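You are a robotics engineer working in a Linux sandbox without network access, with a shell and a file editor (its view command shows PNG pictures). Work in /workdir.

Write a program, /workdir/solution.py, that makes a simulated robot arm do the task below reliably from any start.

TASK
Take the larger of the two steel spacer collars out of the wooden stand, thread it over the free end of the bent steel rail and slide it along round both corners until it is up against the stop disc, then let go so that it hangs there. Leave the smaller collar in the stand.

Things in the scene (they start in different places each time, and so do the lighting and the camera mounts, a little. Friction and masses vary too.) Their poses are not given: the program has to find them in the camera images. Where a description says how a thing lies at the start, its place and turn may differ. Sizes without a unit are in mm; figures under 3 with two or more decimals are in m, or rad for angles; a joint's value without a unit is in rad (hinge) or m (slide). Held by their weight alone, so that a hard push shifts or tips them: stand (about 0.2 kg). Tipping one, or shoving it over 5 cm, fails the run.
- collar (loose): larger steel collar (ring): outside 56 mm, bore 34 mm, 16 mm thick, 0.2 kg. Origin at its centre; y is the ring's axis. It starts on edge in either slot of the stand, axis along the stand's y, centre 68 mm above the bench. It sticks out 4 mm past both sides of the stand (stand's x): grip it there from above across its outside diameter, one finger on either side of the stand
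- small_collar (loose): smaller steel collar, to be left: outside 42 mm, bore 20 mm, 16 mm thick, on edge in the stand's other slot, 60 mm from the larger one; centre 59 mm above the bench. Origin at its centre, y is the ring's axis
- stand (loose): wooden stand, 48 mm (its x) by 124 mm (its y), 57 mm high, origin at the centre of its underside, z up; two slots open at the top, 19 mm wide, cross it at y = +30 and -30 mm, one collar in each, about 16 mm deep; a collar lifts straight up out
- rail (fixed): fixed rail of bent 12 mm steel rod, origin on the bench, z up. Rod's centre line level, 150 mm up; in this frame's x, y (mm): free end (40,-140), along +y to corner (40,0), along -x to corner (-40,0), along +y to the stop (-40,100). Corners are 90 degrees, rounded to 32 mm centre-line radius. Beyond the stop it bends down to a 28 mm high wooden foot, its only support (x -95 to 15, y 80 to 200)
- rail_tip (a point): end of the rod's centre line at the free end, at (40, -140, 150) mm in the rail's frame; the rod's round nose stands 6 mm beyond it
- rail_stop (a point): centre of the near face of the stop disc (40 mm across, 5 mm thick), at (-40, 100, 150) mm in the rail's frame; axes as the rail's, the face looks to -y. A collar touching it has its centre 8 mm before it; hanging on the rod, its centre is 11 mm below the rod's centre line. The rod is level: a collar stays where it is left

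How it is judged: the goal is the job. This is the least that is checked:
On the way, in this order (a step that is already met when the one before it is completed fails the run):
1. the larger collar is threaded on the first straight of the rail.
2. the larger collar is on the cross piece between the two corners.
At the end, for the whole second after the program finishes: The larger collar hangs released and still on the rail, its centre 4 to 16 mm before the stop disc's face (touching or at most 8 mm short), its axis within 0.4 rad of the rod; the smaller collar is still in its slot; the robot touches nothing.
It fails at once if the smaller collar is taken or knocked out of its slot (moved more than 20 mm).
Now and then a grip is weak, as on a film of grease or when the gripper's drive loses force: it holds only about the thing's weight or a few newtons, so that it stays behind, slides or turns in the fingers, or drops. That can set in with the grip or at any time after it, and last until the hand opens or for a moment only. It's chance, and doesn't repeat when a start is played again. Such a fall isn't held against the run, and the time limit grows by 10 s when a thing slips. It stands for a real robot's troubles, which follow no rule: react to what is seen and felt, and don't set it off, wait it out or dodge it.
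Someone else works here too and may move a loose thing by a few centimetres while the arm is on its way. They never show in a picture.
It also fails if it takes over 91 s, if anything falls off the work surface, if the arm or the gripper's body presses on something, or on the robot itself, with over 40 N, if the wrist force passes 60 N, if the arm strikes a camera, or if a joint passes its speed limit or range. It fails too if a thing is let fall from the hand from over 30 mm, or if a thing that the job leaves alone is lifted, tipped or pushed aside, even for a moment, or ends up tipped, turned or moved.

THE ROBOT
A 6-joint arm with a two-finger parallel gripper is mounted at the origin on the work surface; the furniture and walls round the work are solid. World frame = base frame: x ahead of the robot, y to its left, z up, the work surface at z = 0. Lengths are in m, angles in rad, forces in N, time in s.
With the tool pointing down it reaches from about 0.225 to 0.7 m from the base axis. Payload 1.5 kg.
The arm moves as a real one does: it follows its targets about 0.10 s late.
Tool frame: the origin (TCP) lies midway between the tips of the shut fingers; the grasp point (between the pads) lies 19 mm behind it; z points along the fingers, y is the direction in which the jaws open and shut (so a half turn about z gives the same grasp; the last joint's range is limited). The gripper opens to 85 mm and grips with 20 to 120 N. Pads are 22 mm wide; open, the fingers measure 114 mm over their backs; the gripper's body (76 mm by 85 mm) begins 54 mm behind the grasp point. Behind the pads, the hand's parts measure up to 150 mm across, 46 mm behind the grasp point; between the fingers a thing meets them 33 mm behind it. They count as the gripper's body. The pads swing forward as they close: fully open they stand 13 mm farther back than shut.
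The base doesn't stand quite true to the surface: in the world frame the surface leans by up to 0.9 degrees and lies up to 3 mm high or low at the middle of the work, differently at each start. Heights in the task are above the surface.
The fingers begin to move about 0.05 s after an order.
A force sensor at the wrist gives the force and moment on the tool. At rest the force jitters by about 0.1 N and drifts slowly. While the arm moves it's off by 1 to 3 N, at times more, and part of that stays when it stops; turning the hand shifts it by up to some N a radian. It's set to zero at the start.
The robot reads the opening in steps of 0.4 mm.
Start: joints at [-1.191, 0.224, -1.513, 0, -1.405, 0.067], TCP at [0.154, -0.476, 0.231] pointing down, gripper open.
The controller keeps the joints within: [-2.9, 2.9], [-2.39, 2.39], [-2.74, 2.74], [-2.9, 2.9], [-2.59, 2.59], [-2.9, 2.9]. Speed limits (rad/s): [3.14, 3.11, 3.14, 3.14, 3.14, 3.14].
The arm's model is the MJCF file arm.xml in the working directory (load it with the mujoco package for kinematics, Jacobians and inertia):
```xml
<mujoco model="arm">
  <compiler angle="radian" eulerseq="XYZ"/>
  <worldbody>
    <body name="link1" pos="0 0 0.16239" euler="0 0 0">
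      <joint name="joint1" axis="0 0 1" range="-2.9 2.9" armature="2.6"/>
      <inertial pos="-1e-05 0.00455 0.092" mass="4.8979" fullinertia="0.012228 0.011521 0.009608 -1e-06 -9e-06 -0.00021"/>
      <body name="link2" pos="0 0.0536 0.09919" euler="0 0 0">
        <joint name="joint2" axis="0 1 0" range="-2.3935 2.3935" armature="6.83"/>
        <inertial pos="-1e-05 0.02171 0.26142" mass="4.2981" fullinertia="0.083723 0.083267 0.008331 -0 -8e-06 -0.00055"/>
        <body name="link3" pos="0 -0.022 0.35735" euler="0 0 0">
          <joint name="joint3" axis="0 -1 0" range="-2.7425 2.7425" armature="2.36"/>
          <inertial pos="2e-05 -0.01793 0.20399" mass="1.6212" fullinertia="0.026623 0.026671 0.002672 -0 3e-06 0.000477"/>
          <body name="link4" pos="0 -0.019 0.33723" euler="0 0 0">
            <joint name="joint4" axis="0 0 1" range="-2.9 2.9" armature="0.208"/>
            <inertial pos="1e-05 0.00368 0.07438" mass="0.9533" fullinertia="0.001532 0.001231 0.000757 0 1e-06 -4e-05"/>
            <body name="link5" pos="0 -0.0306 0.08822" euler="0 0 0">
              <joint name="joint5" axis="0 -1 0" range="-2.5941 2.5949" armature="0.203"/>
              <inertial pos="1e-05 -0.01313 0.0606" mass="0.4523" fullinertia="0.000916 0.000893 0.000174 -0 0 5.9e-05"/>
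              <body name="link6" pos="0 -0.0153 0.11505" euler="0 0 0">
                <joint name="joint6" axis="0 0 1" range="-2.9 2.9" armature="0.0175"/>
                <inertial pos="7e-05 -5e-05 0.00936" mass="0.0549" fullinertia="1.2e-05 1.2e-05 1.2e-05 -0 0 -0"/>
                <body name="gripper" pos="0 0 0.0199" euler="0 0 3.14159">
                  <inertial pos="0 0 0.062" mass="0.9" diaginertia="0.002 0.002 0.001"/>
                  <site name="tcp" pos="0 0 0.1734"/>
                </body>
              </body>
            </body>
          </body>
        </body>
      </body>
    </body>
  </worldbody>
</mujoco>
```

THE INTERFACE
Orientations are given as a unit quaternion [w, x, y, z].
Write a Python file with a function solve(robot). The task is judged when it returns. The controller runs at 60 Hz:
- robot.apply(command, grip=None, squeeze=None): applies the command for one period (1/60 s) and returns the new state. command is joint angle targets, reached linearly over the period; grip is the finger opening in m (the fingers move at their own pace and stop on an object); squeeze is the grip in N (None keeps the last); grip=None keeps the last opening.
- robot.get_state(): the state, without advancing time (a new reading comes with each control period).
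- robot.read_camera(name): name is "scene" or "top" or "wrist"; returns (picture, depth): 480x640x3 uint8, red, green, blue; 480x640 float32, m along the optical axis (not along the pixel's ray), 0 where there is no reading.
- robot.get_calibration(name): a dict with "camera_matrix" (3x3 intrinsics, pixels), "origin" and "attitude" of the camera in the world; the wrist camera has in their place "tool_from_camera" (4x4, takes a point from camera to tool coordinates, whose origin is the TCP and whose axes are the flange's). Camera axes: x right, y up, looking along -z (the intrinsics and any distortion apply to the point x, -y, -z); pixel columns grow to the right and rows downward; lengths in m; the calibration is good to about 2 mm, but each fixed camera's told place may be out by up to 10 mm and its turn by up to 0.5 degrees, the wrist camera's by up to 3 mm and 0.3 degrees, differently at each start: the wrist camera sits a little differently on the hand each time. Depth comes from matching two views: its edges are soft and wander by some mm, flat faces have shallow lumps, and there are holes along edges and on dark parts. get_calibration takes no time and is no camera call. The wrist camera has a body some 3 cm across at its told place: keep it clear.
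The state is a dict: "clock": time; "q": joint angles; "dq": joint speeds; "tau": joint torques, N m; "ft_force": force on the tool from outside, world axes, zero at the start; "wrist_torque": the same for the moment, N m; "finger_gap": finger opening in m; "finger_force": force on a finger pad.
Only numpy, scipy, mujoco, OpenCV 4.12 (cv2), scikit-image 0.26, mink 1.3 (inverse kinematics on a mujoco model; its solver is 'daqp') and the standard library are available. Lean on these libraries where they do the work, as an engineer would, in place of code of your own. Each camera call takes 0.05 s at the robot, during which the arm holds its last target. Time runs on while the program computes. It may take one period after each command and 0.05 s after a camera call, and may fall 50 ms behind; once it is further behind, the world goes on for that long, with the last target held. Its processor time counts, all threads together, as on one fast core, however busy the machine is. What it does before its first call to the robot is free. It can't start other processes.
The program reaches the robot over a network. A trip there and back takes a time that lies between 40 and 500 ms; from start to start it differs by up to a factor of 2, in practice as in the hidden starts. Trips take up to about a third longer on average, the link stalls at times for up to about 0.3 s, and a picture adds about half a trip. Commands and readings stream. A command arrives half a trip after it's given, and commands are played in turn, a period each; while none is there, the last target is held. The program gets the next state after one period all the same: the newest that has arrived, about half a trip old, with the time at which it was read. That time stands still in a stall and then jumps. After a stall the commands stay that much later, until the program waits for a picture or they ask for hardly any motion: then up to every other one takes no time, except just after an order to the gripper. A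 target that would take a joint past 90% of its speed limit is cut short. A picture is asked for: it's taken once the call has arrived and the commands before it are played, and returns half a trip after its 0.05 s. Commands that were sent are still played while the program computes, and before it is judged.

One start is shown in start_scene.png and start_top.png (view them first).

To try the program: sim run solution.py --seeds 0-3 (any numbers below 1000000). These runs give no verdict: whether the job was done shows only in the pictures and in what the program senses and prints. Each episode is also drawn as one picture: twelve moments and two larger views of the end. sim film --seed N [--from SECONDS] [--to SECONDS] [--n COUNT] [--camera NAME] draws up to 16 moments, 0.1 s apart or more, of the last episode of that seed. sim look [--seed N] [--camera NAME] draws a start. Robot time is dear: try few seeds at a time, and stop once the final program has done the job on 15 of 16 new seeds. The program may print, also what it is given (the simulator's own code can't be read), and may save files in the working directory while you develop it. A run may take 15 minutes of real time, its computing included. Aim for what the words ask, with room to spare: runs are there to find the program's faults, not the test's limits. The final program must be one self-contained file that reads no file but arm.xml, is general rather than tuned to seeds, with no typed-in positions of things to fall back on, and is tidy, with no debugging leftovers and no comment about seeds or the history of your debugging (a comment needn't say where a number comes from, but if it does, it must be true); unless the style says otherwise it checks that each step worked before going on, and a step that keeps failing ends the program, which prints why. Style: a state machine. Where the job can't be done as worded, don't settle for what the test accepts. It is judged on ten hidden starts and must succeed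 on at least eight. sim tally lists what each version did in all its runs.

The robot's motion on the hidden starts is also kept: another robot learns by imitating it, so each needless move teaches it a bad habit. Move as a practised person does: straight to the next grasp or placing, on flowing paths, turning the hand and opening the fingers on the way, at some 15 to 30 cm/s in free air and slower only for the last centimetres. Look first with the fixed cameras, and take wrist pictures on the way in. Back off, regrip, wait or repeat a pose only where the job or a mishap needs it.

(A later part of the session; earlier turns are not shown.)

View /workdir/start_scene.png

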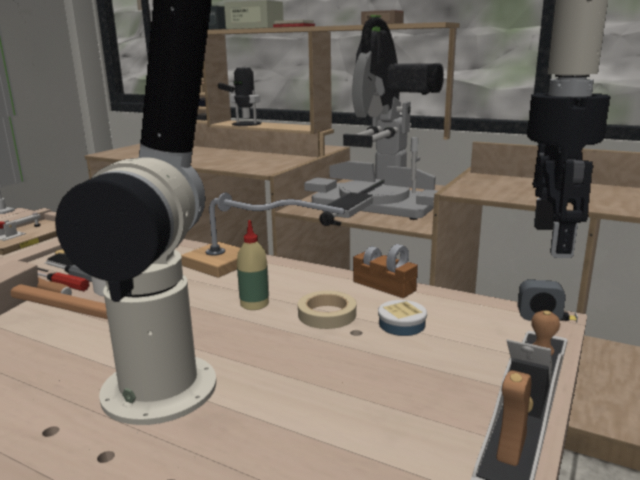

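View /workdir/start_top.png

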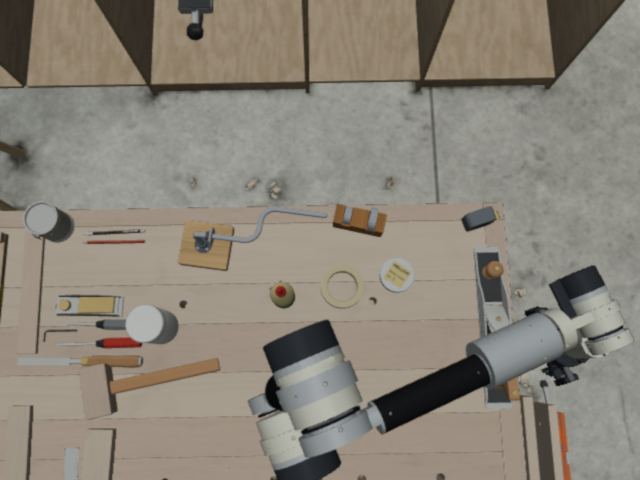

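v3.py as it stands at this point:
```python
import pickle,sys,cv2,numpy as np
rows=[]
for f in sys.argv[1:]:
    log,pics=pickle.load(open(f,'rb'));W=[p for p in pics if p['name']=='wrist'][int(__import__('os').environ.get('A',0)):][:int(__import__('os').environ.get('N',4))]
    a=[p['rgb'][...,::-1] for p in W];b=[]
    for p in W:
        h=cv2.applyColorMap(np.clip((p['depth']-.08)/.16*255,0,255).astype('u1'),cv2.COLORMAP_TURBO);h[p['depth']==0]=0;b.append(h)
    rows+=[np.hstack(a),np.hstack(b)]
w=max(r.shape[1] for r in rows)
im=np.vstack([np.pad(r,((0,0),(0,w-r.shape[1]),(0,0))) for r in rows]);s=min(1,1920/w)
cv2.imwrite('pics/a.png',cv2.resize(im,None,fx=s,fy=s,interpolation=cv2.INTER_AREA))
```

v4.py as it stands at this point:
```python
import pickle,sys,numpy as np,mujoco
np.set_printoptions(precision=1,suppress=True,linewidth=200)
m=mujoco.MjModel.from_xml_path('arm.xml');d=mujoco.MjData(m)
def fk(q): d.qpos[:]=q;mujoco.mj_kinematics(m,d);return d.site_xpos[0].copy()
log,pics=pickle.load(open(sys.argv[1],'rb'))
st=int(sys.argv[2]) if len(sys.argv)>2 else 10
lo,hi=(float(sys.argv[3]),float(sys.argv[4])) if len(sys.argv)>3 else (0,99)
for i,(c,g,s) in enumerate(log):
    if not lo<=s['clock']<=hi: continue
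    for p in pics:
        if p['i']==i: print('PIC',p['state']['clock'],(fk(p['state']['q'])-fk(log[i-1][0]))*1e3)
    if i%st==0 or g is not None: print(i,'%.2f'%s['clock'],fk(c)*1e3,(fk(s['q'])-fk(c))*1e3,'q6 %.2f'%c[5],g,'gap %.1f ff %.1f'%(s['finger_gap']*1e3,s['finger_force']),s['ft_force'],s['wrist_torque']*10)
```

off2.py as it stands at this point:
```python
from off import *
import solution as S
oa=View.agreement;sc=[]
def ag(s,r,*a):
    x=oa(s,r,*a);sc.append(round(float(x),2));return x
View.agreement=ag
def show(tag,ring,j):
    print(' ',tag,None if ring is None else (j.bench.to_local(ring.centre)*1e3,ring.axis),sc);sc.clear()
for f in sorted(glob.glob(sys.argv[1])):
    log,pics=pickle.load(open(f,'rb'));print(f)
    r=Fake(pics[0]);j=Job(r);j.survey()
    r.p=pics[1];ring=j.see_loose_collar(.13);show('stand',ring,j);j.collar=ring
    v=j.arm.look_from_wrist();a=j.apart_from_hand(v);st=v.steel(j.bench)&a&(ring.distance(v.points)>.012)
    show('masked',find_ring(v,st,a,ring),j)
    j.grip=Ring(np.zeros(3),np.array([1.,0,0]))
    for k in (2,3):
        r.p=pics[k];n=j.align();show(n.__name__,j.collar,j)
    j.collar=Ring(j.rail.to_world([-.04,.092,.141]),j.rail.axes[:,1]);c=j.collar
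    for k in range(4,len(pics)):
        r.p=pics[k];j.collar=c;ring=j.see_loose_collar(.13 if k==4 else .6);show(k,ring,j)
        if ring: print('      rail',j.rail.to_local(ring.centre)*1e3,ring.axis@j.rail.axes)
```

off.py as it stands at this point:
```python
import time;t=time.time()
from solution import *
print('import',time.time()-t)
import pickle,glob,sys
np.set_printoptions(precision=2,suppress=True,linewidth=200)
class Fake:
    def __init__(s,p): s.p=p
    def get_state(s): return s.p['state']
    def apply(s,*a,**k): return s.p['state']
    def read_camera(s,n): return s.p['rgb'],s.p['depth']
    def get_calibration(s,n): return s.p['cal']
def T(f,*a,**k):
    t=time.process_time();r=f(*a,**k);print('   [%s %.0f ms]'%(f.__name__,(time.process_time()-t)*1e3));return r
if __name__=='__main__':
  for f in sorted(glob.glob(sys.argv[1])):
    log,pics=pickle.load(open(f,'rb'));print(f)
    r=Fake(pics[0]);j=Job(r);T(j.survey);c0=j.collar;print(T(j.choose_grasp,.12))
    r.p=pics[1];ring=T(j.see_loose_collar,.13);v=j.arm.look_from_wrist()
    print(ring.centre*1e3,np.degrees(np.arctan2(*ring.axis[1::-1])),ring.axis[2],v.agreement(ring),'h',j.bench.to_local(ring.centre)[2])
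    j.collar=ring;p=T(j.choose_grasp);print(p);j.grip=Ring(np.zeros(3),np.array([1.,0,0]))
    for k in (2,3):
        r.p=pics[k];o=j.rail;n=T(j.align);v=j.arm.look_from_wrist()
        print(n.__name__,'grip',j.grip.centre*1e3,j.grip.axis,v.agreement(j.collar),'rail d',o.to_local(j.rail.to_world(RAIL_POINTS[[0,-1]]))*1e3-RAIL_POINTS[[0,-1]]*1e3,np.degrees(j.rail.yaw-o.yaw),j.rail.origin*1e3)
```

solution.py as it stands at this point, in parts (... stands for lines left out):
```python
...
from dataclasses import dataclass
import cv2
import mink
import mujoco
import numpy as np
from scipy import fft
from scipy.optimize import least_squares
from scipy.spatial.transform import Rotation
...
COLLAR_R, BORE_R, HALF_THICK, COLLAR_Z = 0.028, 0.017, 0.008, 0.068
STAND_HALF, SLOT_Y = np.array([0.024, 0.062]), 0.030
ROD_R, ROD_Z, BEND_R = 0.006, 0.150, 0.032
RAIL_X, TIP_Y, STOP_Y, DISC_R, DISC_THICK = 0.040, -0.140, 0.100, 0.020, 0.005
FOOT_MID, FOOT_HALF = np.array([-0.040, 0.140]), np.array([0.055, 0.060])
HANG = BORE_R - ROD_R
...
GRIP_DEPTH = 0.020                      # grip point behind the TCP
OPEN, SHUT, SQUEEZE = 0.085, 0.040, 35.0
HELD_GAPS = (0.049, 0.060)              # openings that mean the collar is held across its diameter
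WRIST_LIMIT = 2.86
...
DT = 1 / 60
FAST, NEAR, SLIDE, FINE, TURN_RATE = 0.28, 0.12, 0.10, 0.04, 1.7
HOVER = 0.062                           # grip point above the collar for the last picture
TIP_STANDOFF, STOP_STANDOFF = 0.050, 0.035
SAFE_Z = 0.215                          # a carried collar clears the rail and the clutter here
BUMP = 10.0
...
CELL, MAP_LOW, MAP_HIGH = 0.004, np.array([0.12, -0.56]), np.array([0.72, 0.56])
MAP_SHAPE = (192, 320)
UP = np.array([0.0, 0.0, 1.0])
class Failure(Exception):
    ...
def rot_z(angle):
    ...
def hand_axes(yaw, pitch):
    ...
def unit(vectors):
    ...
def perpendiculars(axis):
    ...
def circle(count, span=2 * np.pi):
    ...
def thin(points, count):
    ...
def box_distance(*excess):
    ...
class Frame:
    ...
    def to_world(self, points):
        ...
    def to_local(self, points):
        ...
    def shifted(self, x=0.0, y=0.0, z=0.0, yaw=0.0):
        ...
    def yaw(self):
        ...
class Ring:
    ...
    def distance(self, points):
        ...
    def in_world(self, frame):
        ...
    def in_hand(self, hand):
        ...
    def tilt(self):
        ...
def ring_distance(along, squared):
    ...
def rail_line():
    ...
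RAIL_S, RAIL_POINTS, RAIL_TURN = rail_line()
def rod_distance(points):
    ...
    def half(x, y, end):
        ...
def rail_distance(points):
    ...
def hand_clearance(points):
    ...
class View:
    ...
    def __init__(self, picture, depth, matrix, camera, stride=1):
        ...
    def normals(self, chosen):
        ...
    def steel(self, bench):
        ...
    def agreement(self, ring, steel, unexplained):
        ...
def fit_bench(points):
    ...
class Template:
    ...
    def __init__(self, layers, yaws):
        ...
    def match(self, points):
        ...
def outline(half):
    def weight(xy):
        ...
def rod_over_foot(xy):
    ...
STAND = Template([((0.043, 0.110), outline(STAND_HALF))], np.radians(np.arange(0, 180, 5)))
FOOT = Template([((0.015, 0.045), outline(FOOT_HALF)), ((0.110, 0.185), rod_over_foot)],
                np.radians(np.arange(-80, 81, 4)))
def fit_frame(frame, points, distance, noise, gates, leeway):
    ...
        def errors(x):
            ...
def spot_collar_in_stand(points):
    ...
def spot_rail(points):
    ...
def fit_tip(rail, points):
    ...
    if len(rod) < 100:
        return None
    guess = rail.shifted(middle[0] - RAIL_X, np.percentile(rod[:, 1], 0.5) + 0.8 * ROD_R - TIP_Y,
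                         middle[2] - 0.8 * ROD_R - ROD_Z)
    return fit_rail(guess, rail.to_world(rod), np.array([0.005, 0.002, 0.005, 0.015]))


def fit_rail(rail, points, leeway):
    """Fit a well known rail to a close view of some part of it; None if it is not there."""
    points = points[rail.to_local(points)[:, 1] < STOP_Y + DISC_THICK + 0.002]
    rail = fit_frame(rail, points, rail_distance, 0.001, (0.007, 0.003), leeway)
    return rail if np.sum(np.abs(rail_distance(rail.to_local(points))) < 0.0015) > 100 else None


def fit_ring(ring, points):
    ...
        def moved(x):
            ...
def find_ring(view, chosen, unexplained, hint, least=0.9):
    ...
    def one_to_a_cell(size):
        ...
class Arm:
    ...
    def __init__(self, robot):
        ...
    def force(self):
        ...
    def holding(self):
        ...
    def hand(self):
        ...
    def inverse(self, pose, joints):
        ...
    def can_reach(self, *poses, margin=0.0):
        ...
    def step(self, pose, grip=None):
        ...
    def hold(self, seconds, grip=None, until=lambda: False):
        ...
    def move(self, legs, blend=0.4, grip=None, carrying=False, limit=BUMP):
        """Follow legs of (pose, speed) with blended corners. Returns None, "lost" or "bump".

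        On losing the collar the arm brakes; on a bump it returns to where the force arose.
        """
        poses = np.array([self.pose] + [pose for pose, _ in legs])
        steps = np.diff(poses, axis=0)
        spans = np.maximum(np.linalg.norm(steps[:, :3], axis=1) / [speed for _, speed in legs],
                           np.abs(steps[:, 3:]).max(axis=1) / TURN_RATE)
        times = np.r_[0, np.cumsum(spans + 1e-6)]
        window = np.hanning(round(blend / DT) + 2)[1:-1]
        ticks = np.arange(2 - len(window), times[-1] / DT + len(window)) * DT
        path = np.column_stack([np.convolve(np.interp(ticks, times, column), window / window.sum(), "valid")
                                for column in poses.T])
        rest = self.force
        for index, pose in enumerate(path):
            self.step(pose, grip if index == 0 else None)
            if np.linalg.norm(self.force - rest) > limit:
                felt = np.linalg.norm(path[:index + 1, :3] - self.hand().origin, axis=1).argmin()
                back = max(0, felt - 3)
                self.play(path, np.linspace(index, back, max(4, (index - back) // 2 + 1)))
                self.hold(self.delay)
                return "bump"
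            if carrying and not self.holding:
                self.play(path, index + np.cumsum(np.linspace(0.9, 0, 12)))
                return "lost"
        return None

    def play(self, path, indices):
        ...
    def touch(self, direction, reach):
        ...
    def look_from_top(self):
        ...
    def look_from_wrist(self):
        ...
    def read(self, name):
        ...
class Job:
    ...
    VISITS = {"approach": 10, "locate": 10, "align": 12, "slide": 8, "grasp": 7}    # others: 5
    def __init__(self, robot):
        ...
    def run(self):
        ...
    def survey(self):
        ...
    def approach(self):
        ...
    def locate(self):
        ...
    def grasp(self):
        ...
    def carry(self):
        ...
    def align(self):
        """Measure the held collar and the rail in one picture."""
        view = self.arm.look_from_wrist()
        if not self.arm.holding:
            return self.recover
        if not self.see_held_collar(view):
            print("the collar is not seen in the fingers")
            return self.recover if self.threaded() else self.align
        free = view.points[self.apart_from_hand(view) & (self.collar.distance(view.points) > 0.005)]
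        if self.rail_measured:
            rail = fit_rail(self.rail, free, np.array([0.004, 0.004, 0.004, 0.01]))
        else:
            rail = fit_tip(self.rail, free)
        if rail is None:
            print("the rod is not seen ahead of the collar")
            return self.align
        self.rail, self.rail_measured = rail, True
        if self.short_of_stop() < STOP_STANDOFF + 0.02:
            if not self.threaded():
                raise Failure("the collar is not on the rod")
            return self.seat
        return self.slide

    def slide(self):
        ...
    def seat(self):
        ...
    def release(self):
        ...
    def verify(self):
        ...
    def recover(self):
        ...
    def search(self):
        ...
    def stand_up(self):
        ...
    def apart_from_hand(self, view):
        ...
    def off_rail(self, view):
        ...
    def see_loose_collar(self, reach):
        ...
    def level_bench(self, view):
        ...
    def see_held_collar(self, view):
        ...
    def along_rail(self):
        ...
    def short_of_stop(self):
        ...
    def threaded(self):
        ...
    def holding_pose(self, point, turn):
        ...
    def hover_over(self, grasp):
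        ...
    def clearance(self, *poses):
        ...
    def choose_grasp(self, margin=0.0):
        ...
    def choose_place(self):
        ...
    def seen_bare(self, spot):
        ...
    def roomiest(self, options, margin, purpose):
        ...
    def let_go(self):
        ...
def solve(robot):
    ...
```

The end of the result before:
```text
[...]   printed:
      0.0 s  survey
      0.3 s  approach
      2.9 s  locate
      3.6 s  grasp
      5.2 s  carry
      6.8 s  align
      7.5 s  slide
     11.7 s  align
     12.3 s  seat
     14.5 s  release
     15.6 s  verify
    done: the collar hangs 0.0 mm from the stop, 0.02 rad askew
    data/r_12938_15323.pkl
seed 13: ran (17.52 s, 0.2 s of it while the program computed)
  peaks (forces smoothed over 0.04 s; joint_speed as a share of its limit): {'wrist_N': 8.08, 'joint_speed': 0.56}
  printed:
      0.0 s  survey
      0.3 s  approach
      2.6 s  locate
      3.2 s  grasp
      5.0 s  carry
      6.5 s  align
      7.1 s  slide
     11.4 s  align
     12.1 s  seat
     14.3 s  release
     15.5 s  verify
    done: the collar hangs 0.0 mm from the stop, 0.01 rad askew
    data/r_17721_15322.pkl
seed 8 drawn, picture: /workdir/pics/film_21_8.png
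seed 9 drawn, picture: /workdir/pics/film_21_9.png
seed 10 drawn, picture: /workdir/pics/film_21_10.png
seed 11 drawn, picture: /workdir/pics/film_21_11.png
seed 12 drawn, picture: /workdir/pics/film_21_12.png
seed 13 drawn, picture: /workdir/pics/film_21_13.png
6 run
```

```bash
cd /workdir; A=1 python v3.py data/r_15266*; python v4.py data/r_15266* 8 4.3 18;OMP_NUM_THREADS=1 python off2.py 'data/r_15266*'
```

View /workdir/pics/a.png

```text
216 4.31 [ 372.6 -311.6   54.3] [ 0.6  0.9 27.4] q6 -2.49 None gap 84.9 ff 0.0 [-1.2  0.6  0.6] [ 0.2 -0.3 -0.2]
224 4.43 [ 372.6 -311.6   49.2] [ 0.1  0.6 17.5] q6 -2.49 None gap 84.9 ff 0.0 [-1.5  0.9 -0.8] [ 0.  -0.2 -0.2]
231 4.53 [ 372.6 -311.6   48.8] [-0.2  0.5  8.7] q6 -2.49 0.04 gap 84.9 ff 0.0 [-1.7  0.2  0.1] [-0.  -0.2 -0.3]
232 4.58 [ 372.6 -311.6   48.8] [-0.3  0.5  5.9] q6 -2.49 None gap 84.9 ff 0.0 [-1.4  1.4 -0.2] [ 0.  -0.1 -0.2]
240 4.71 [ 372.6 -311.6   48.8] [-0.2  0.2  0.5] q6 -2.49 None gap 84.9 ff 0.0 [-1.1  0.3 -0.2] [ 0.  -0.2 -0.2]
248 4.83 [ 372.6 -311.6   48.8] [-0.   0.1 -0.2] q6 -2.49 None gap 78.2 ff 0.0 [-1.5  0.2 -0.1] [ 0.1 -0.1 -0.4]
256 4.97 [ 372.6 -311.6   48.8] [-0.   0.1 -0.2] q6 -2.49 None gap 58.7 ff 0.0 [-1.6  0.3 -0.2] [-0.1 -0.  -0.3]
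264 5.12 [ 372.6 -311.6   49.1] [-0.1 -0.1 -0.5] q6 -2.49 None gap 52.0 ff 40.6 [-2.4  0.   2.1] [-0.9  0.7 -0.3]
272 5.24 [ 372.6 -311.6   56. ] [-0.1 -0.1 -7.4] q6 -2.49 None gap 52.0 ff 40.6 [-2.  -0.1  2.1] [-0.9  0.7 -0.3]
280 5.37 [ 372.6 -311.6   74.1] [ -0.1  -0.1 -25.5] q6 -2.49 None gap 52.0 ff 40.6 [-2.  -0.3  2.2] [-0.9  0.5 -0.3]
288 5.52 [ 373.3 -310.5   94.8] [ -2.3  -0.2 -44.2] q6 -2.49 None gap 52.0 ff 40.2 [-1.9  0.6 -1.6] [-0.2 -0.4 -0.2]
296 5.62 [ 382.  -297.1  108.2] [-13.  -12.  -45.2] q6 -2.44 None gap 52.0 ff 40.1 [-1.6  0.3 -1.6] [ 0.2  0.1 -0.2]
304 5.78 [ 400.3 -268.6  112.6] [-29.6 -41.8 -24.1] q6 -2.33 None gap 52.0 ff 40.1 [-1.1 -0.9 -1.5] [-0.5  0.2 -0.2]
312 5.89 [ 420.5 -237.3  115.4] [-44.9 -66.6 -12.4] q6 -2.22 None gap 52.0 ff 40.1 [-1.5 -1.2 -1.6] [-0.9  0.7 -0.3]
320 6.04 [ 440.7 -206.1  118.1] [-45.9 -70.   -7.4] q6 -2.11 None gap 52.0 ff 40.2 [ 0.2 -0.1 -1.9] [-0.2 -0.1 -0.2]
328 6.17 [ 460.8 -174.8  120.9] [-47.4 -70.6  -8.3] q6 -1.99 None gap 52.0 ff 40.2 [-1.1 -0.3 -2.7] [-0.1 -0.1 -0.4]
336 6.30 [ 481.  -143.5  123.7] [-48.5 -73.2  -7. ] q6 -1.89 None gap 52.0 ff 40.1 [-1.2  0.6 -1.7] [ 0.1 -0.1 -0.2]
344 6.44 [ 501.2 -112.2  126.4] [-46.2 -71.4  -4.4] q6 -1.78 None gap 52.0 ff 40.1 [-2.3  0.  -2.5] [ 0.1 -0.1 -0.3]
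352 6.58 [521.2 -81.2 129.2] [-46.  -71.3  -4.4] q6 -1.68 None gap 52.0 ff 40.1 [-1.4  1.7 -1.8] [-0.1  0.  -0.3]
360 6.71 [536.2 -57.8 131.2] [-40.8 -63.5  -3.6] q6 -1.61 None gap 52.0 ff 40.1 [-0.7  0.6 -2.2] [-0.  -0.1 -0.3]
368 6.84 [540.3 -51.5 131.8] [-24.6 -38.8  -1.3] q6 -1.59 None gap 52.0 ff 40.1 [-1.2  1.  -2. ] [ 0.1 -0.1 -0.2]
376 6.97 [540.4 -51.4 131.8] [ -7.4 -12.5   0.9] q6 -1.59 None gap 52.0 ff 40.1 [-1.4  1.9 -1.1] [ 0.8 -0.6 -0.2]
PIC 7.3667 [-0.5 -1.1  0.5]
384 7.45 [540.2 -51.  131.7] [-0.1 -1.2  0.4] q6 -1.59 None gap 52.0 ff 40.1 [-1.5  0.5 -1.4] [ 0.1 -0.  -0.3]
392 7.58 [537.3 -44.4 130.5] [ 2.9 -7.3  1.4] q6 -1.58 None gap 52.0 ff 40.1 [-1.5  0.4 -1.7] [ 0.1 -0.2 -0.2]
400 7.69 [533.  -33.2 128.7] [  7.3 -18.2   3.1] q6 -1.56 None gap 52.0 ff 40.1 [-1.5 -0.1 -1.7] [-0.1 -0.  -0.3]
408 7.83 [532.1 -24.4 128.3] [  7.3 -22.3   2.7] q6 -1.55 None gap 52.0 ff 40.2 [ 0.4  0.6 -2.4] [-0.4 -0.8 -0.2]
416 7.94 [532.2 -16.4 128.2] [  1.9 -22.   -0.2] q6 -1.53 None gap 52.0 ff 40.2 [-1.7  0.5 -2.3] [-0.1 -0.1 -0.2]
424 8.11 [532.2  -8.1 128.2] [ -0.4 -17.2  -0. ] q6 -1.52 None gap 52.0 ff 40.2 [-2.   0.6 -1.7] [ 0.1 -0.1 -0.3]
432 8.25 [532.3   3.1 128.1] [ -0.  -20.    0.2] q6 -1.49 None gap 52.0 ff 40.2 [-0.6  0.3 -1.1] [ 0.1 -0.1 -0.2]
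440 8.38 [532.5  16.4 128. ] [ -0.2 -26.6   0.1] q6 -1.47 None gap 52.0 ff 40.2 [-1.2 -0.  -1.9] [-0.2 -0.1 -0.2]
448 8.52 [532.6  29.8 127.9] [ -0.3 -29.6   0.2] q6 -1.44 None gap 52.0 ff 40.2 [-1.9 -0.1 -0.6] [-0.2 -0.1 -0.2]
456 8.65 [532.7  43.1 127.8] [ -0.6 -29.3   0.3] q6 -1.42 None gap 52.0 ff 40.2 [-1.7  0.9 -2.2] [-0.1 -0.1 -0.2]
464 8.78 [532.9  56.4 127.8] [ -1.2 -30.    0.3] q6 -1.40 None gap 52.0 ff 40.2 [-1.3  0.9 -1.5] [ 0.1  0.1 -0.2]
472 8.90 [533.   69.8 127.7] [ -2.  -31.    0.4] q6 -1.37 None gap 52.0 ff 40.2 [-0.1  0.9 -2. ] [-0.   0.1 -0.4]
480 9.05 [533.1  83.1 127.6] [ -0.9 -29.2   1. ] q6 -1.35 None gap 52.0 ff 40.2 [-1.4 -0.2 -2.8] [-0.  -0.  -0.4]
488 9.18 [533.2  96.2 127.5] [  0.1 -29.8   0.6] q6 -1.33 None gap 52.0 ff 40.2 [-1.4  1.  -1.3] [-0.  -0.2 -0.2]
496 9.30 [532.8 106.1 127.4] [  1.2 -27.    0.2] q6 -1.44 None gap 52.0 ff 40.2 [-1.5  0.4 -2.2] [ 0.  -0.  -0.3]
504 9.44 [531.1 112.7 127.4] [  2.6 -19.6   0.1] q6 -1.65 None gap 52.0 ff 40.2 [-2.3 -0.4 -2.5] [ 0.1 -0.1 -0.3]
512 9.57 [528.  118.6 127.4] [  5.5 -14.2  -0. ] q6 -1.87 None gap 52.0 ff 40.2 [-2.2  0.1 -2.3] [ 0.2 -0.1 -0.3]
520 9.71 [523.6 123.6 127.4] [  8.7 -12.   -0.1] q6 -2.08 None gap 52.0 ff 40.1 [-0.9 -0.3 -1.5] [ 0.  -0.1 -0.3]
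528 9.84 [518.2 127.6 127.4] [12.7 -9.5 -0.1] q6 -2.30 None gap 52.0 ff 40.1 [-0.9 -1.1 -1.1] [ 0.1 -0.1 -0.3]
536 9.98 [512.1 130.2 127.4] [15.  -6.3 -1. ] q6 -2.52 None gap 52.0 ff 40.1 [-1.4  0.4 -1.5] [ 0.2 -0.3 -0.4]
544 10.12 [505.  131.4 127.5] [15.7 -3.6 -1.3] q6 -2.73 None gap 52.0 ff 40.1 [-1.9 -0.6 -1.9] [ 0.1  0.1 -0.2]
552 10.26 [494.  131.6 127.6] [19.9 -0.8 -1.2] q6 -2.80 None gap 52.0 ff 40.1 [-0.9 -0.1 -1.8] [ 0.  -0.2 -0.2]
560 10.35 [483.4 132.2 127.6] [26.  -0.2 -1.2] q6 -2.67 None gap 52.0 ff 40.1 [-1.4 -0.8 -2.3] [-0.  -0.1 -0.2]
568 10.52 [475.7 134.3 127.7] [22.  -1.5 -1.4] q6 -2.44 None gap 52.0 ff 40.1 [-0.9 -0.8 -2. ] [-0.1 -0.2 -0.1]
576 10.64 [468.9 137.9 127.7] [17.5 -5.1 -1. ] q6 -2.20 None gap 52.0 ff 40.1 [-0.8 -0.8 -3.9] [-0.   0.4 -0.3]
584 10.75 [463.  143.  127.7] [16.5 -9.1 -0.4] q6 -1.96 None gap 52.0 ff 40.2 [-1.5 -0.6 -1.2] [ 0.1  0.1 -0.2]
592 10.92 [458.5 149.3 127.7] [ 12.4 -11.6  -0.4] q6 -1.72 None gap 52.0 ff 40.2 [-0.2 -1.3 -2.1] [-0.  -0.  -0.3]
600 11.05 [455.5 156.4 127.7] [  9.4 -14.   -0.3] q6 -1.48 None gap 52.0 ff 40.1 [-2.3  1.  -2.5] [-0.   0.1 -0.3]
608 11.18 [454.1 164.3 127.6] [  5.9 -16.   -0.2] q6 -1.25 None gap 52.0 ff 40.1 [-0.9  0.  -2.2] [ 0.  -0.  -0.2]
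616 11.31 [454.  175.6 127.6] [  2.8 -20.7  -0.1] q6 -1.13 None gap 52.0 ff 40.1 [-1.5 -0.4 -1.9] [-0.   0.1 -0.3]
624 11.43 [454.2 188.9 127.5] [  0.5 -27.6   0. ] q6 -1.10 None gap 52.0 ff 40.1 [-1.6 -0.7 -2.2] [-0.  -0.1 -0.2]
632 11.55 [454.2 198.6 127.4] [ -2.1 -29.2   0.1] q6 -1.08 None gap 52.0 ff 40.1 [-1.8 -0.7 -1.8] [-0.3  0.1 -0.1]
640 11.72 [454.3 200.  127.4] [ -1.  -14.2   0.5] q6 -1.08 None gap 52.0 ff 40.1 [-1.8 -0.3 -2.9] [ 0.  -0.  -0.2]
PIC 12.1167 [-0.1  0.4 -0.2]
648 12.27 [454.3 200.  127.4] [-0.3  0.4 -0.2] q6 -1.08 None gap 52.0 ff 40.1 [-1.5  0.3 -1.7] [ 0.1  0.  -0.3]
656 12.43 [454.1 201.1 127.1] [-0.1 -0.7  0.1] q6 -1.08 None gap 52.0 ff 40.1 [-1.4  0.3 -1.7] [-0.1 -0.  -0.3]
664 12.57 [453.3 205.3 125.7] [ 0.6 -5.   1.5] q6 -1.07 None gap 52.0 ff 40.1 [-1.4  0.3 -1.5] [-0.2 -0.  -0.2]
672 12.66 [452.4 210.3 124.1] [ 1.7 -9.9  3.3] q6 -1.06 None gap 52.0 ff 40.1 [-1.2  0.2 -1.7] [-0.  -0.1 -0.2]
680 12.78 [451.5 215.3 122.4] [  2.1 -12.3   4.3] q6 -1.05 None gap 52.0 ff 40.1 [-1.3 -0.2 -2.2] [-0.3 -0.2 -0.4]
688 12.96 [450.6 220.3 120.8] [  0.5 -11.3   3.4] q6 -1.04 None gap 52.0 ff 40.1 [-1.7  0.2 -1.3] [-0.1  0.4 -0.3]
696 13.10 [449.8 224.5 119.4] [ 1.  -9.6  3. ] q6 -1.04 None gap 52.0 ff 40.1 [-1.9  0.8 -1.6] [ 0.  -0.2 -0.1]
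704 13.22 [449.6 225.5 119.1] [ 0.5 -5.7  1.8] q6 -1.03 None gap 52.0 ff 40.1 [-1.6 -0.6 -1.7] [-0.3 -0.3 -0.2]
712 13.37 [449.6 225.3 119.1] [ 0.  -3.1  0.1] q6 -1.03 None gap 52.0 ff 40.4 [ -1.2 -12.4   0.6] [-21.3  -0.8   1.9]
717 13.43 [449.6 224.7 119.1] [-0.1 -2.5 -0.4] q6 -1.04 0.085 gap 52.0 ff 40.4 [ -1.4 -13.2   0.8] [-22.8  -0.5   2.2]
720 13.48 [449.6 224.7 119.1] [-0.1 -2.6 -0.6] q6 -1.04 None gap 52.0 ff 40.4 [ -1.2 -13.    0.6] [-22.7  -0.6   2.2]
728 13.62 [449.6 224.7 119.1] [-0.1 -2.6 -0.6] q6 -1.04 None gap 52.0 ff 40.4 [ -1.2 -13.4   0.9] [-22.8  -0.3   2.2]
736 13.74 [449.6 224.7 119.1] [ 0.4 -1.  -0.4] q6 -1.04 None gap 62.7 ff 0.0 [-0.8  0.6  0.2] [ 0.2 -0.5 -0.4]
744 13.88 [449.6 224.7 120.1] [ 0.1 -0.2 -1.3] q6 -1.04 None gap 81.9 ff 0.0 [-1.3  0.4 -0. ] [-0.  -0.2 -0.3]
752 14.03 [449.6 224.7 130. ] [ -0.    0.1 -11.2] q6 -1.04 None gap 84.9 ff 0.0 [-1.5  0.3 -0. ] [-0.1 -0.2 -0.2]
760 14.16 [449.6 224.7 149.8] [ -0.1   0.2 -31. ] q6 -1.04 None gap 84.9 ff 0.0 [-1.4  0.3 -0.3] [-0.1 -0.2 -0.1]
768 14.28 [449.6 224.6 169.6] [  1.    1.  -49.1] q6 -1.04 None gap 84.9 ff 0.0 [-1.2  0.9 -1.3] [ 0.1 -0.5 -0.1]
776 14.43 [449.6 224.6 179.7] [  0.2   0.5 -41.5] q6 -1.04 None gap 84.9 ff 0.0 [-0.9  0.1 -0.2] [ 0.   0.  -0.2]
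784 14.53 [449.6 224.6 180.7] [  1.    1.  -24.3] q6 -1.04 None gap 84.9 ff 0.0 [ 0.3  1.4 -0.4] [-0.1 -0.3 -0.4]
PIC 14.975 [ 0.2  0.5 -0. ]
792 14.99 [449.6 224.6 180.7] [0.1 0.5 0. ] q6 -1.04 None gap 84.9 ff 0.0 [-1.4  0.6 -0.3] [ 0.   0.  -0.3]
800 15.11 [450.1 223.8 177.5] [-0.5  1.2  3.2] q6 -1.04 None gap 84.9 ff 0.0 [-1.5  0.7 -0.2] [-0.  -0.1 -0.3]
808 15.26 [451.5 221.9 164.2] [-1.9  3.1 16.5] q6 -1.05 None gap 84.9 ff 0.0 [-1.6  0.5 -0. ] [-0.1 -0.1 -0.3]
816 15.39 [451.7 221.6 148.2] [-1.7  3.6 32.4] q6 -1.05 None gap 84.9 ff 0.0 [-2.3  0.2  0.1] [-0.2 -0.  -0.4]
824 15.48 [451.7 221.6 133. ] [ 0.6  3.8 41.6] q6 -1.05 None gap 84.9 ff 0.0 [-1.6  0.6  0.8] [ 0.1 -0.4 -0.3]
832 15.64 [451.7 221.6 122.8] [-0.1  1.5 33. ] q6 -1.05 None gap 84.9 ff 0.0 [-1.4  0.1  0.9] [-0.  -0.1 -0.2]
840 15.79 [451.7 221.6 117.7] [-0.4  0.7 18.7] q6 -1.05 None gap 84.9 ff 0.0 [-1.3 -0.1  0.1] [-0.  -0.1 -0.4]
847 15.92 [451.7 221.6 117.3] [-0.6  0.3  7.6] q6 -1.05 0.04 gap 84.9 ff 0.0 [-1.1 -0.1 -0.8] [ 0.  -0.1 -0.4]
848 15.93 [451.7 221.6 117.3] [-0.6  0.3  7. ] q6 -1.05 None gap 84.9 ff 0.0 [-1.3  0.2 -0.2] [-0.1 -0.2 -0.4]
856 16.06 [451.7 221.6 117.3] [-0.4  0.3  0.9] q6 -1.05 None gap 84.9 ff 0.0 [-1.7  0.4 -0.2] [-0.2 -0.2 -0.2]
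864 16.18 [451.7 221.6 117.3] [-0.2  0.3 -0.1] q6 -1.05 None gap 77.1 ff 0.0 [-1.5  0.5 -0.1] [ 0.1 -0.3 -0.3]
872 16.32 [451.7 221.6 117.3] [-0.2  0.4 -0.1] q6 -1.05 None gap 58.7 ff 0.0 [-1.5  0.3  0. ] [ 0.1 -0.  -0.3]
880 16.45 [451.7 221.6 117.3] [-0.2  0.4  0. ] q6 -1.05 None gap 52.4 ff 36.4 [-6.1  0.9 11.8] [ 0.2  7.9 -0.3]
PIC 16.8 [-0.2  0.4  0. ]
888 16.92 [451.5 222.2 117.4] [ 0.1 -0.1 -0.1] q6 -1.05 None gap 52.4 ff 36.4 [-6.4  0.5 12.1] [ 0.4  7.9 -0.2]
896 17.03 [450.1 225.4 118.3] [ 1.5 -3.4 -1. ] q6 -1.06 None gap 52.4 ff 36.4 [-6.2  0.9 11.9] [ 0.3  8.2 -0.3]
904 17.16 [449.5 226.9 118.7] [ 2.1 -4.9 -1.4] q6 -1.06 None gap 52.4 ff 36.4 [-6.2  0.6 11.9] [ 0.4  8.  -0.5]
912 17.32 [449.5 227.1 118.7] [ 1.7 -4.5 -1.6] q6 -1.06 None gap 52.4 ff 36.6 [-5.2 -3.5 15.2] [-6.   6.4  0. ]
920 17.44 [449.5 226.7 118.7] [ 1.3 -3.8 -1.6] q6 -1.06 None gap 52.4 ff 36.0 [-2.7 -7.  11.3] [-12.7   2.1   0.9]
924 17.52 [449.5 226.4 118.7] [ 1.  -3.4 -1.8] q6 -1.06 0.085 gap 52.4 ff 36.0 [-2.6 -7.4 11. ] [-13.5   1.9   1. ]
928 17.58 [449.5 226.4 118.7] [ 1.  -3.4 -1.8] q6 -1.06 None gap 52.4 ff 36.0 [-2.6 -7.3 11.4] [-13.7   2.1   0.8]
936 17.72 [449.5 226.4 118.7] [ 1.  -3.4 -1.8] q6 -1.06 None gap 52.4 ff 36.1 [-3.2 -6.1 12.2] [-11.6   3.    0.6]
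944 17.84 [449.5 226.4 118.7] [ 0.4 -1.9 -2.9] q6 -1.06 None gap 66.4 ff 0.0 [-1.5  0.4 -0.5] [-0.1 -0.1 -0.1]
952 17.99 [449.5 226.3 120.2] [ 0.2 -1.3 -3.5] q6 -1.06 None gap 84.9 ff 0.0 [-1.2  0.5  0.1] [-0.2 -0.2 -0.2]
import 1.4833660125732422
data/r_15266_15333.pkl
  stand (array([ 372.14, -312.04,   66.48]), array([-0.29,  0.96,  0.01])) [1.0]
  masked None [0.0, 0.0, 0.45, 0.45, 0.46, 0.45, 0.45, 0.45]
  slide (array([541.18, -54.02, 152.8 ]), array([ 0.02,  1.  , -0.01])) [0.98]
  seat (array([455.52, 199.06, 148.62]), array([-0.01, -1.  , -0.  ])) [0.94, 0.94, 0.94, 0.94, 0.94, 0.55, 0.94, 0.94]
  4 (array([450.78, 220.8 , 138.27]), array([ 0.  ,  1.  , -0.02])) [0.97]
      rail [-40.18  87.41 139.38] [-0.    1.   -0.01]
  5 (array([453.01, 220.49, 138.83]), array([ 0.  ,  1.  , -0.03])) [0.97]
      rail [-37.9   86.8  139.51] [-0.    1.   -0.03]
  6 (array([451.23, 220.99, 138.2 ]), array([-0.02,  1.  , -0.  ])) [0.99]
      rail [-39.69  88.06 139.35] [-0.03  1.    0.  ]
  7 (array([453.64, 221.25, 139.11]), array([ 0.01,  1.  , -0.02])) [0.99]
      rail [-37.38  87.56 139.82] [ 0.    1.   -0.01]
  8 (array([450.7 , 221.52, 138.29]), array([-0.02,  1.  , -0.01])) [0.99]
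      rail [-40.16  87.88 139.42] [-0.03  1.   -0.  ]
  9 (array([453.17, 221.37, 139.02]), array([ 0.  ,  1.  , -0.01])) [0.99]
      rail [-37.71  87.58 139.68] [-0.    1.   -0.01]
  10 (array([450.07, 222.2 , 138.17]), array([-0.06,  1.  ,  0.01])) [0.97]
      rail [-40.43  88.72 139.36] [-0.07  1.    0.01]
  11 (array([452.54, 220.98, 138.98]), array([-0.  ,  1.  , -0.03])) [0.99]
      rail [-37.94  87.23 139.69] [-0.01  1.   -0.02]
  12 (array([450.91, 220.95, 138.32]), array([-0.01,  1.  , -0.03])) [0.98]
      rail [-39.8   87.39 139.38] [-0.02  1.   -0.02]
  13 (array([453.47, 222.01, 139.07]), array([0.04, 1.  , 0.01])) [0.96]
      rail [-37.39  88.24 139.76] [0.03 1.   0.01]
```

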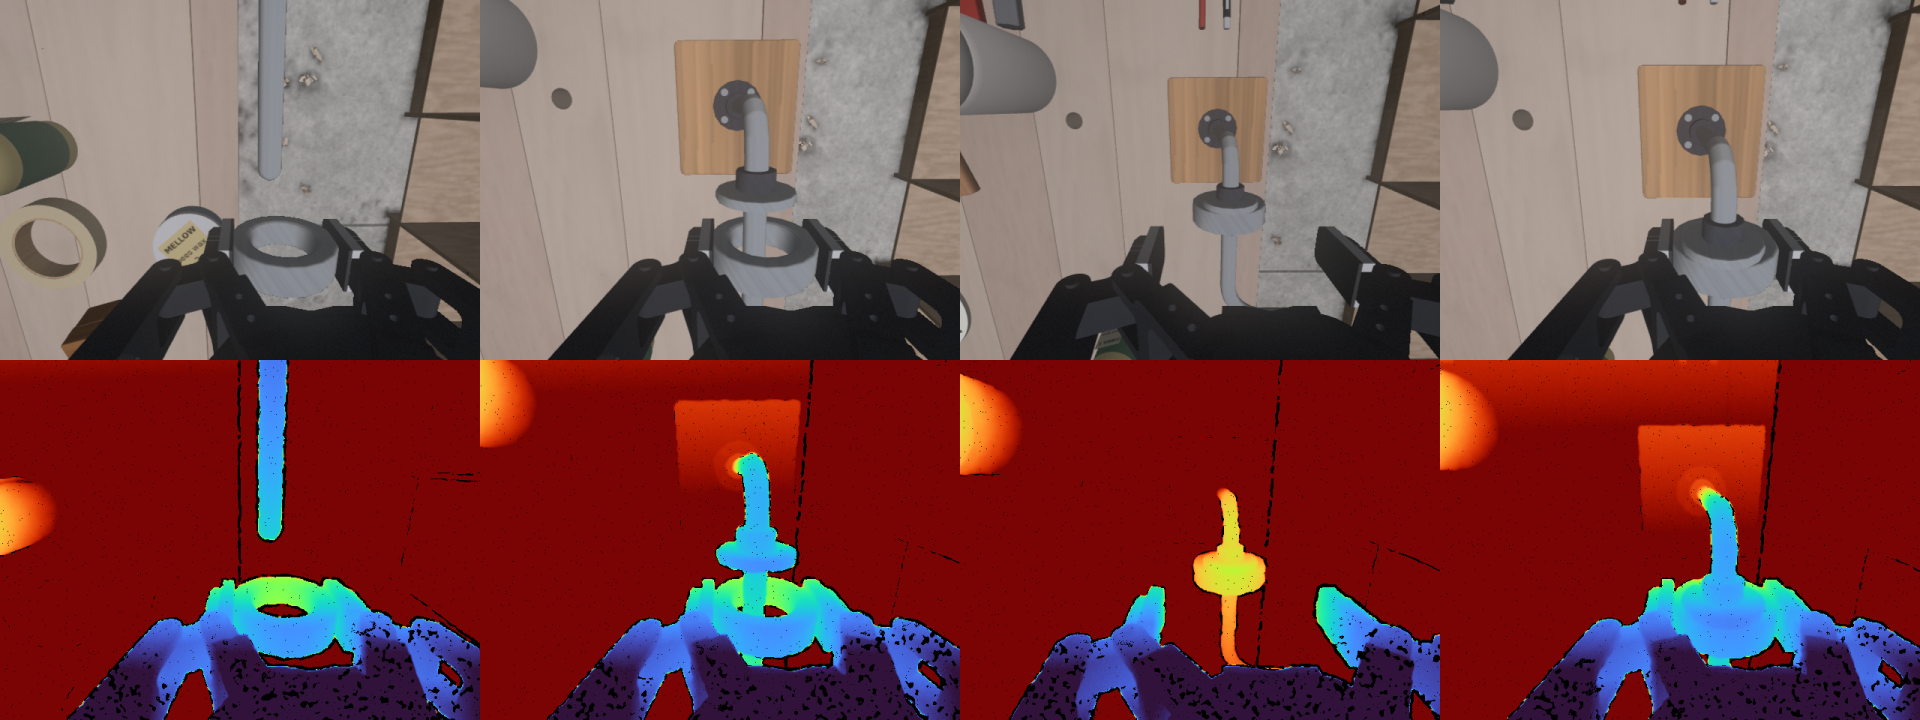

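```bash
cd /workdir; python - <<'E'
s=open('solution.py').read()
def R(a,b):
    global s
    assert s.count(a)==1,a
    s=s.replace(a,b)
R('''def fit_rail(''','''def fit_stop(rail, points):
    """Slide the rail lengthwise onto the stop disc, if that is in view, before fitting it.

    A plain fit could settle with one face of the thin disc on the other.
    """
    local = rail.to_local(points)
    radial = np.hypot(local[:, 0] + RAIL_X, local[:, 2] - ROD_Z)
    disc = local[(radial > 0.012) & (radial < DISC_R + 0.004) & (np.abs(local[:, 1] - STOP_Y) < 0.018)]
    if len(disc) > 60:
        across = fit_frame(rail, points[(radial < 0.011) & (local[:, 1] < STOP_Y)], rod_distance,
                           0.001, (0.005,), np.array([0.004, 1e-4, 0.004, 1e-3]))
        disc, shifts = across.to_local(rail.to_world(disc)), np.arange(-0.010, 0.0101, 0.0005)
        misses = [np.minimum(np.abs(rail_distance(disc - [0, y, 0])), 0.002).sum() for y in shifts]
        rail = across.shifted(y=shifts[np.argmin(misses)])
    return fit_rail(rail, points, np.array([0.004, 0.004, 0.004, 0.01]))


def fit_rail(''')
R("""        if self.rail_measured:
            rail = fit_rail(self.rail, free, np.array([0.004, 0.004, 0.004, 0.01]))
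        else:
            rail = fit_tip(self.rail, free)
""","""        rail = fit_stop(self.rail, free) if self.rail_measured else fit_tip(self.rail, free)
""")
R("(self.collar.distance(view.points) > 0.005)]","(self.collar.distance(view.points) > 0.003)]")
R("if np.linalg.norm(self.force - rest) > limit:","if np.linalg.norm(self.force - rest) > limit and np.linalg.norm(self.force) > limit / 2:")
open('solution.py','w').write(s)
E
mv data/r_* old/; cat > off3.py <<'E'
from off import *
for f in sorted(glob.glob(sys.argv[1])):
    log,pics=pickle.load(open(f,'rb'))
    if len(pics)<5: continue
    r=Fake(pics[0]);j=Job(r);j.survey();c0=j.collar.centre
    r.p=pics[1];j.collar=j.see_loose_collar(.13);dc=j.collar.centre-c0
    j.grip=Ring(np.zeros(3),np.array([1.,0,0]))
    r.p=pics[2];j.align();o=j.rail
    r.p=pics[3];j.align();d=o.to_local(j.rail.to_world(RAIL_POINTS[-1]))-RAIL_POINTS[-1];g=j.grip.centre
    j.collar=Ring(j.rail.to_world([-.04,.092,.141]),j.rail.axes[:,1]);o=j.rail
    r.p=pics[4];ring=j.see_loose_collar(.13)
    print(f[6:12],'stand',dc*1e3,'stop err',d*1e3,'grip',g*1e3,'end',j.rail.to_local(ring.centre)*1e3,o.to_local(ring.centre)*1e3)
E
OMP_NUM_THREADS=1 python off3.py 'old/r_*'
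```

```text
import 1.15537691116333
12938_ stand [ 2.12 -9.45 -0.58] stop err [-0.7  -2.34 -0.39] grip [0.29 1.02 0.22] end [-39.93  91.79 138.87] [-40.63  91.26 139.23]
13096_ stand [10.81 -2.5  -6.51] stop err [-0.38 -2.02  0.56] grip [0.17 1.87 3.96] end [-39.79  91.89 139.32] [-40.31  91.49 139.37]
13938_ stand [ 0.98  1.54 -1.27] stop err [ 2.46 -0.79  0.59] grip [0.12 1.96 3.64] end [-39.38  91.77 139.12] [-40.6   91.11 139.29]
14514_ stand [ 2.98  6.14 -9.55] stop err [-2.52 -1.98  2.13] grip [0.16 1.15 0.16] end [-39.84  91.9  139.34] [-40.4   91.29 139.37]
14652_ stand [ 1.86  7.94 -6.57] stop err [ 1.27 -1.26 -0.19] grip [-0.13  0.08 -0.12] end [-39.25  91.61 139.12] [-40.12  90.79 139.25]
14766_ stand [-8.55 -6.28 -7.53] stop err [ 0.9  -1.91  0.06] grip [-0.39  1.6  -0.22] end [-39.56  91.84 139.04] [-40.27  91.16 139.17]
15161_ stand [-3.47 -3.81 -1.39] stop err [ 0.12 -1.26 -1.27] grip [-0.2   0.32  1.96] end [-39.93  91.42 139.09] [-40.51  90.38 139.39]
15266_ stand [-6.14 -3.87 -3.75] stop err [-4.96 -4.5   0.57] grip [-0.43  2.43  0.03] end [-40.25  91.94 139.26] [-40.2   91.45 139.21]
16029_ stand [-2.1   3.28 -3.31] stop err [ 1.   -1.48  1.4 ] grip [-0.91  2.03 -0.55] end [-39.6   92.41 139.11] [-40.49  91.59 140.04]
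16776_ stand [-3.78 -7.62 -1.39] stop err [-0.28 -2.3  -1.57] grip [-0.27 -0.79  0.52] end [-40.22  91.94 138.72] [-41.02  92.04 139.47]
17656_ stand [ 9.59 -4.09  9.47] stop err [-1.33 -1.98 -0.66] grip [-0.58  1.35 -0.1 ] end [-39.68  91.71 139.08] [-40.44  91.02 139.14]
17721_ stand [-11.64 -11.39  -5.92] stop err [ 1.61 -1.   -0.05] grip [-0.64  2.76 -0.15] end [-39.19  91.5  138.97] [-40.01  91.02 139.12]
```

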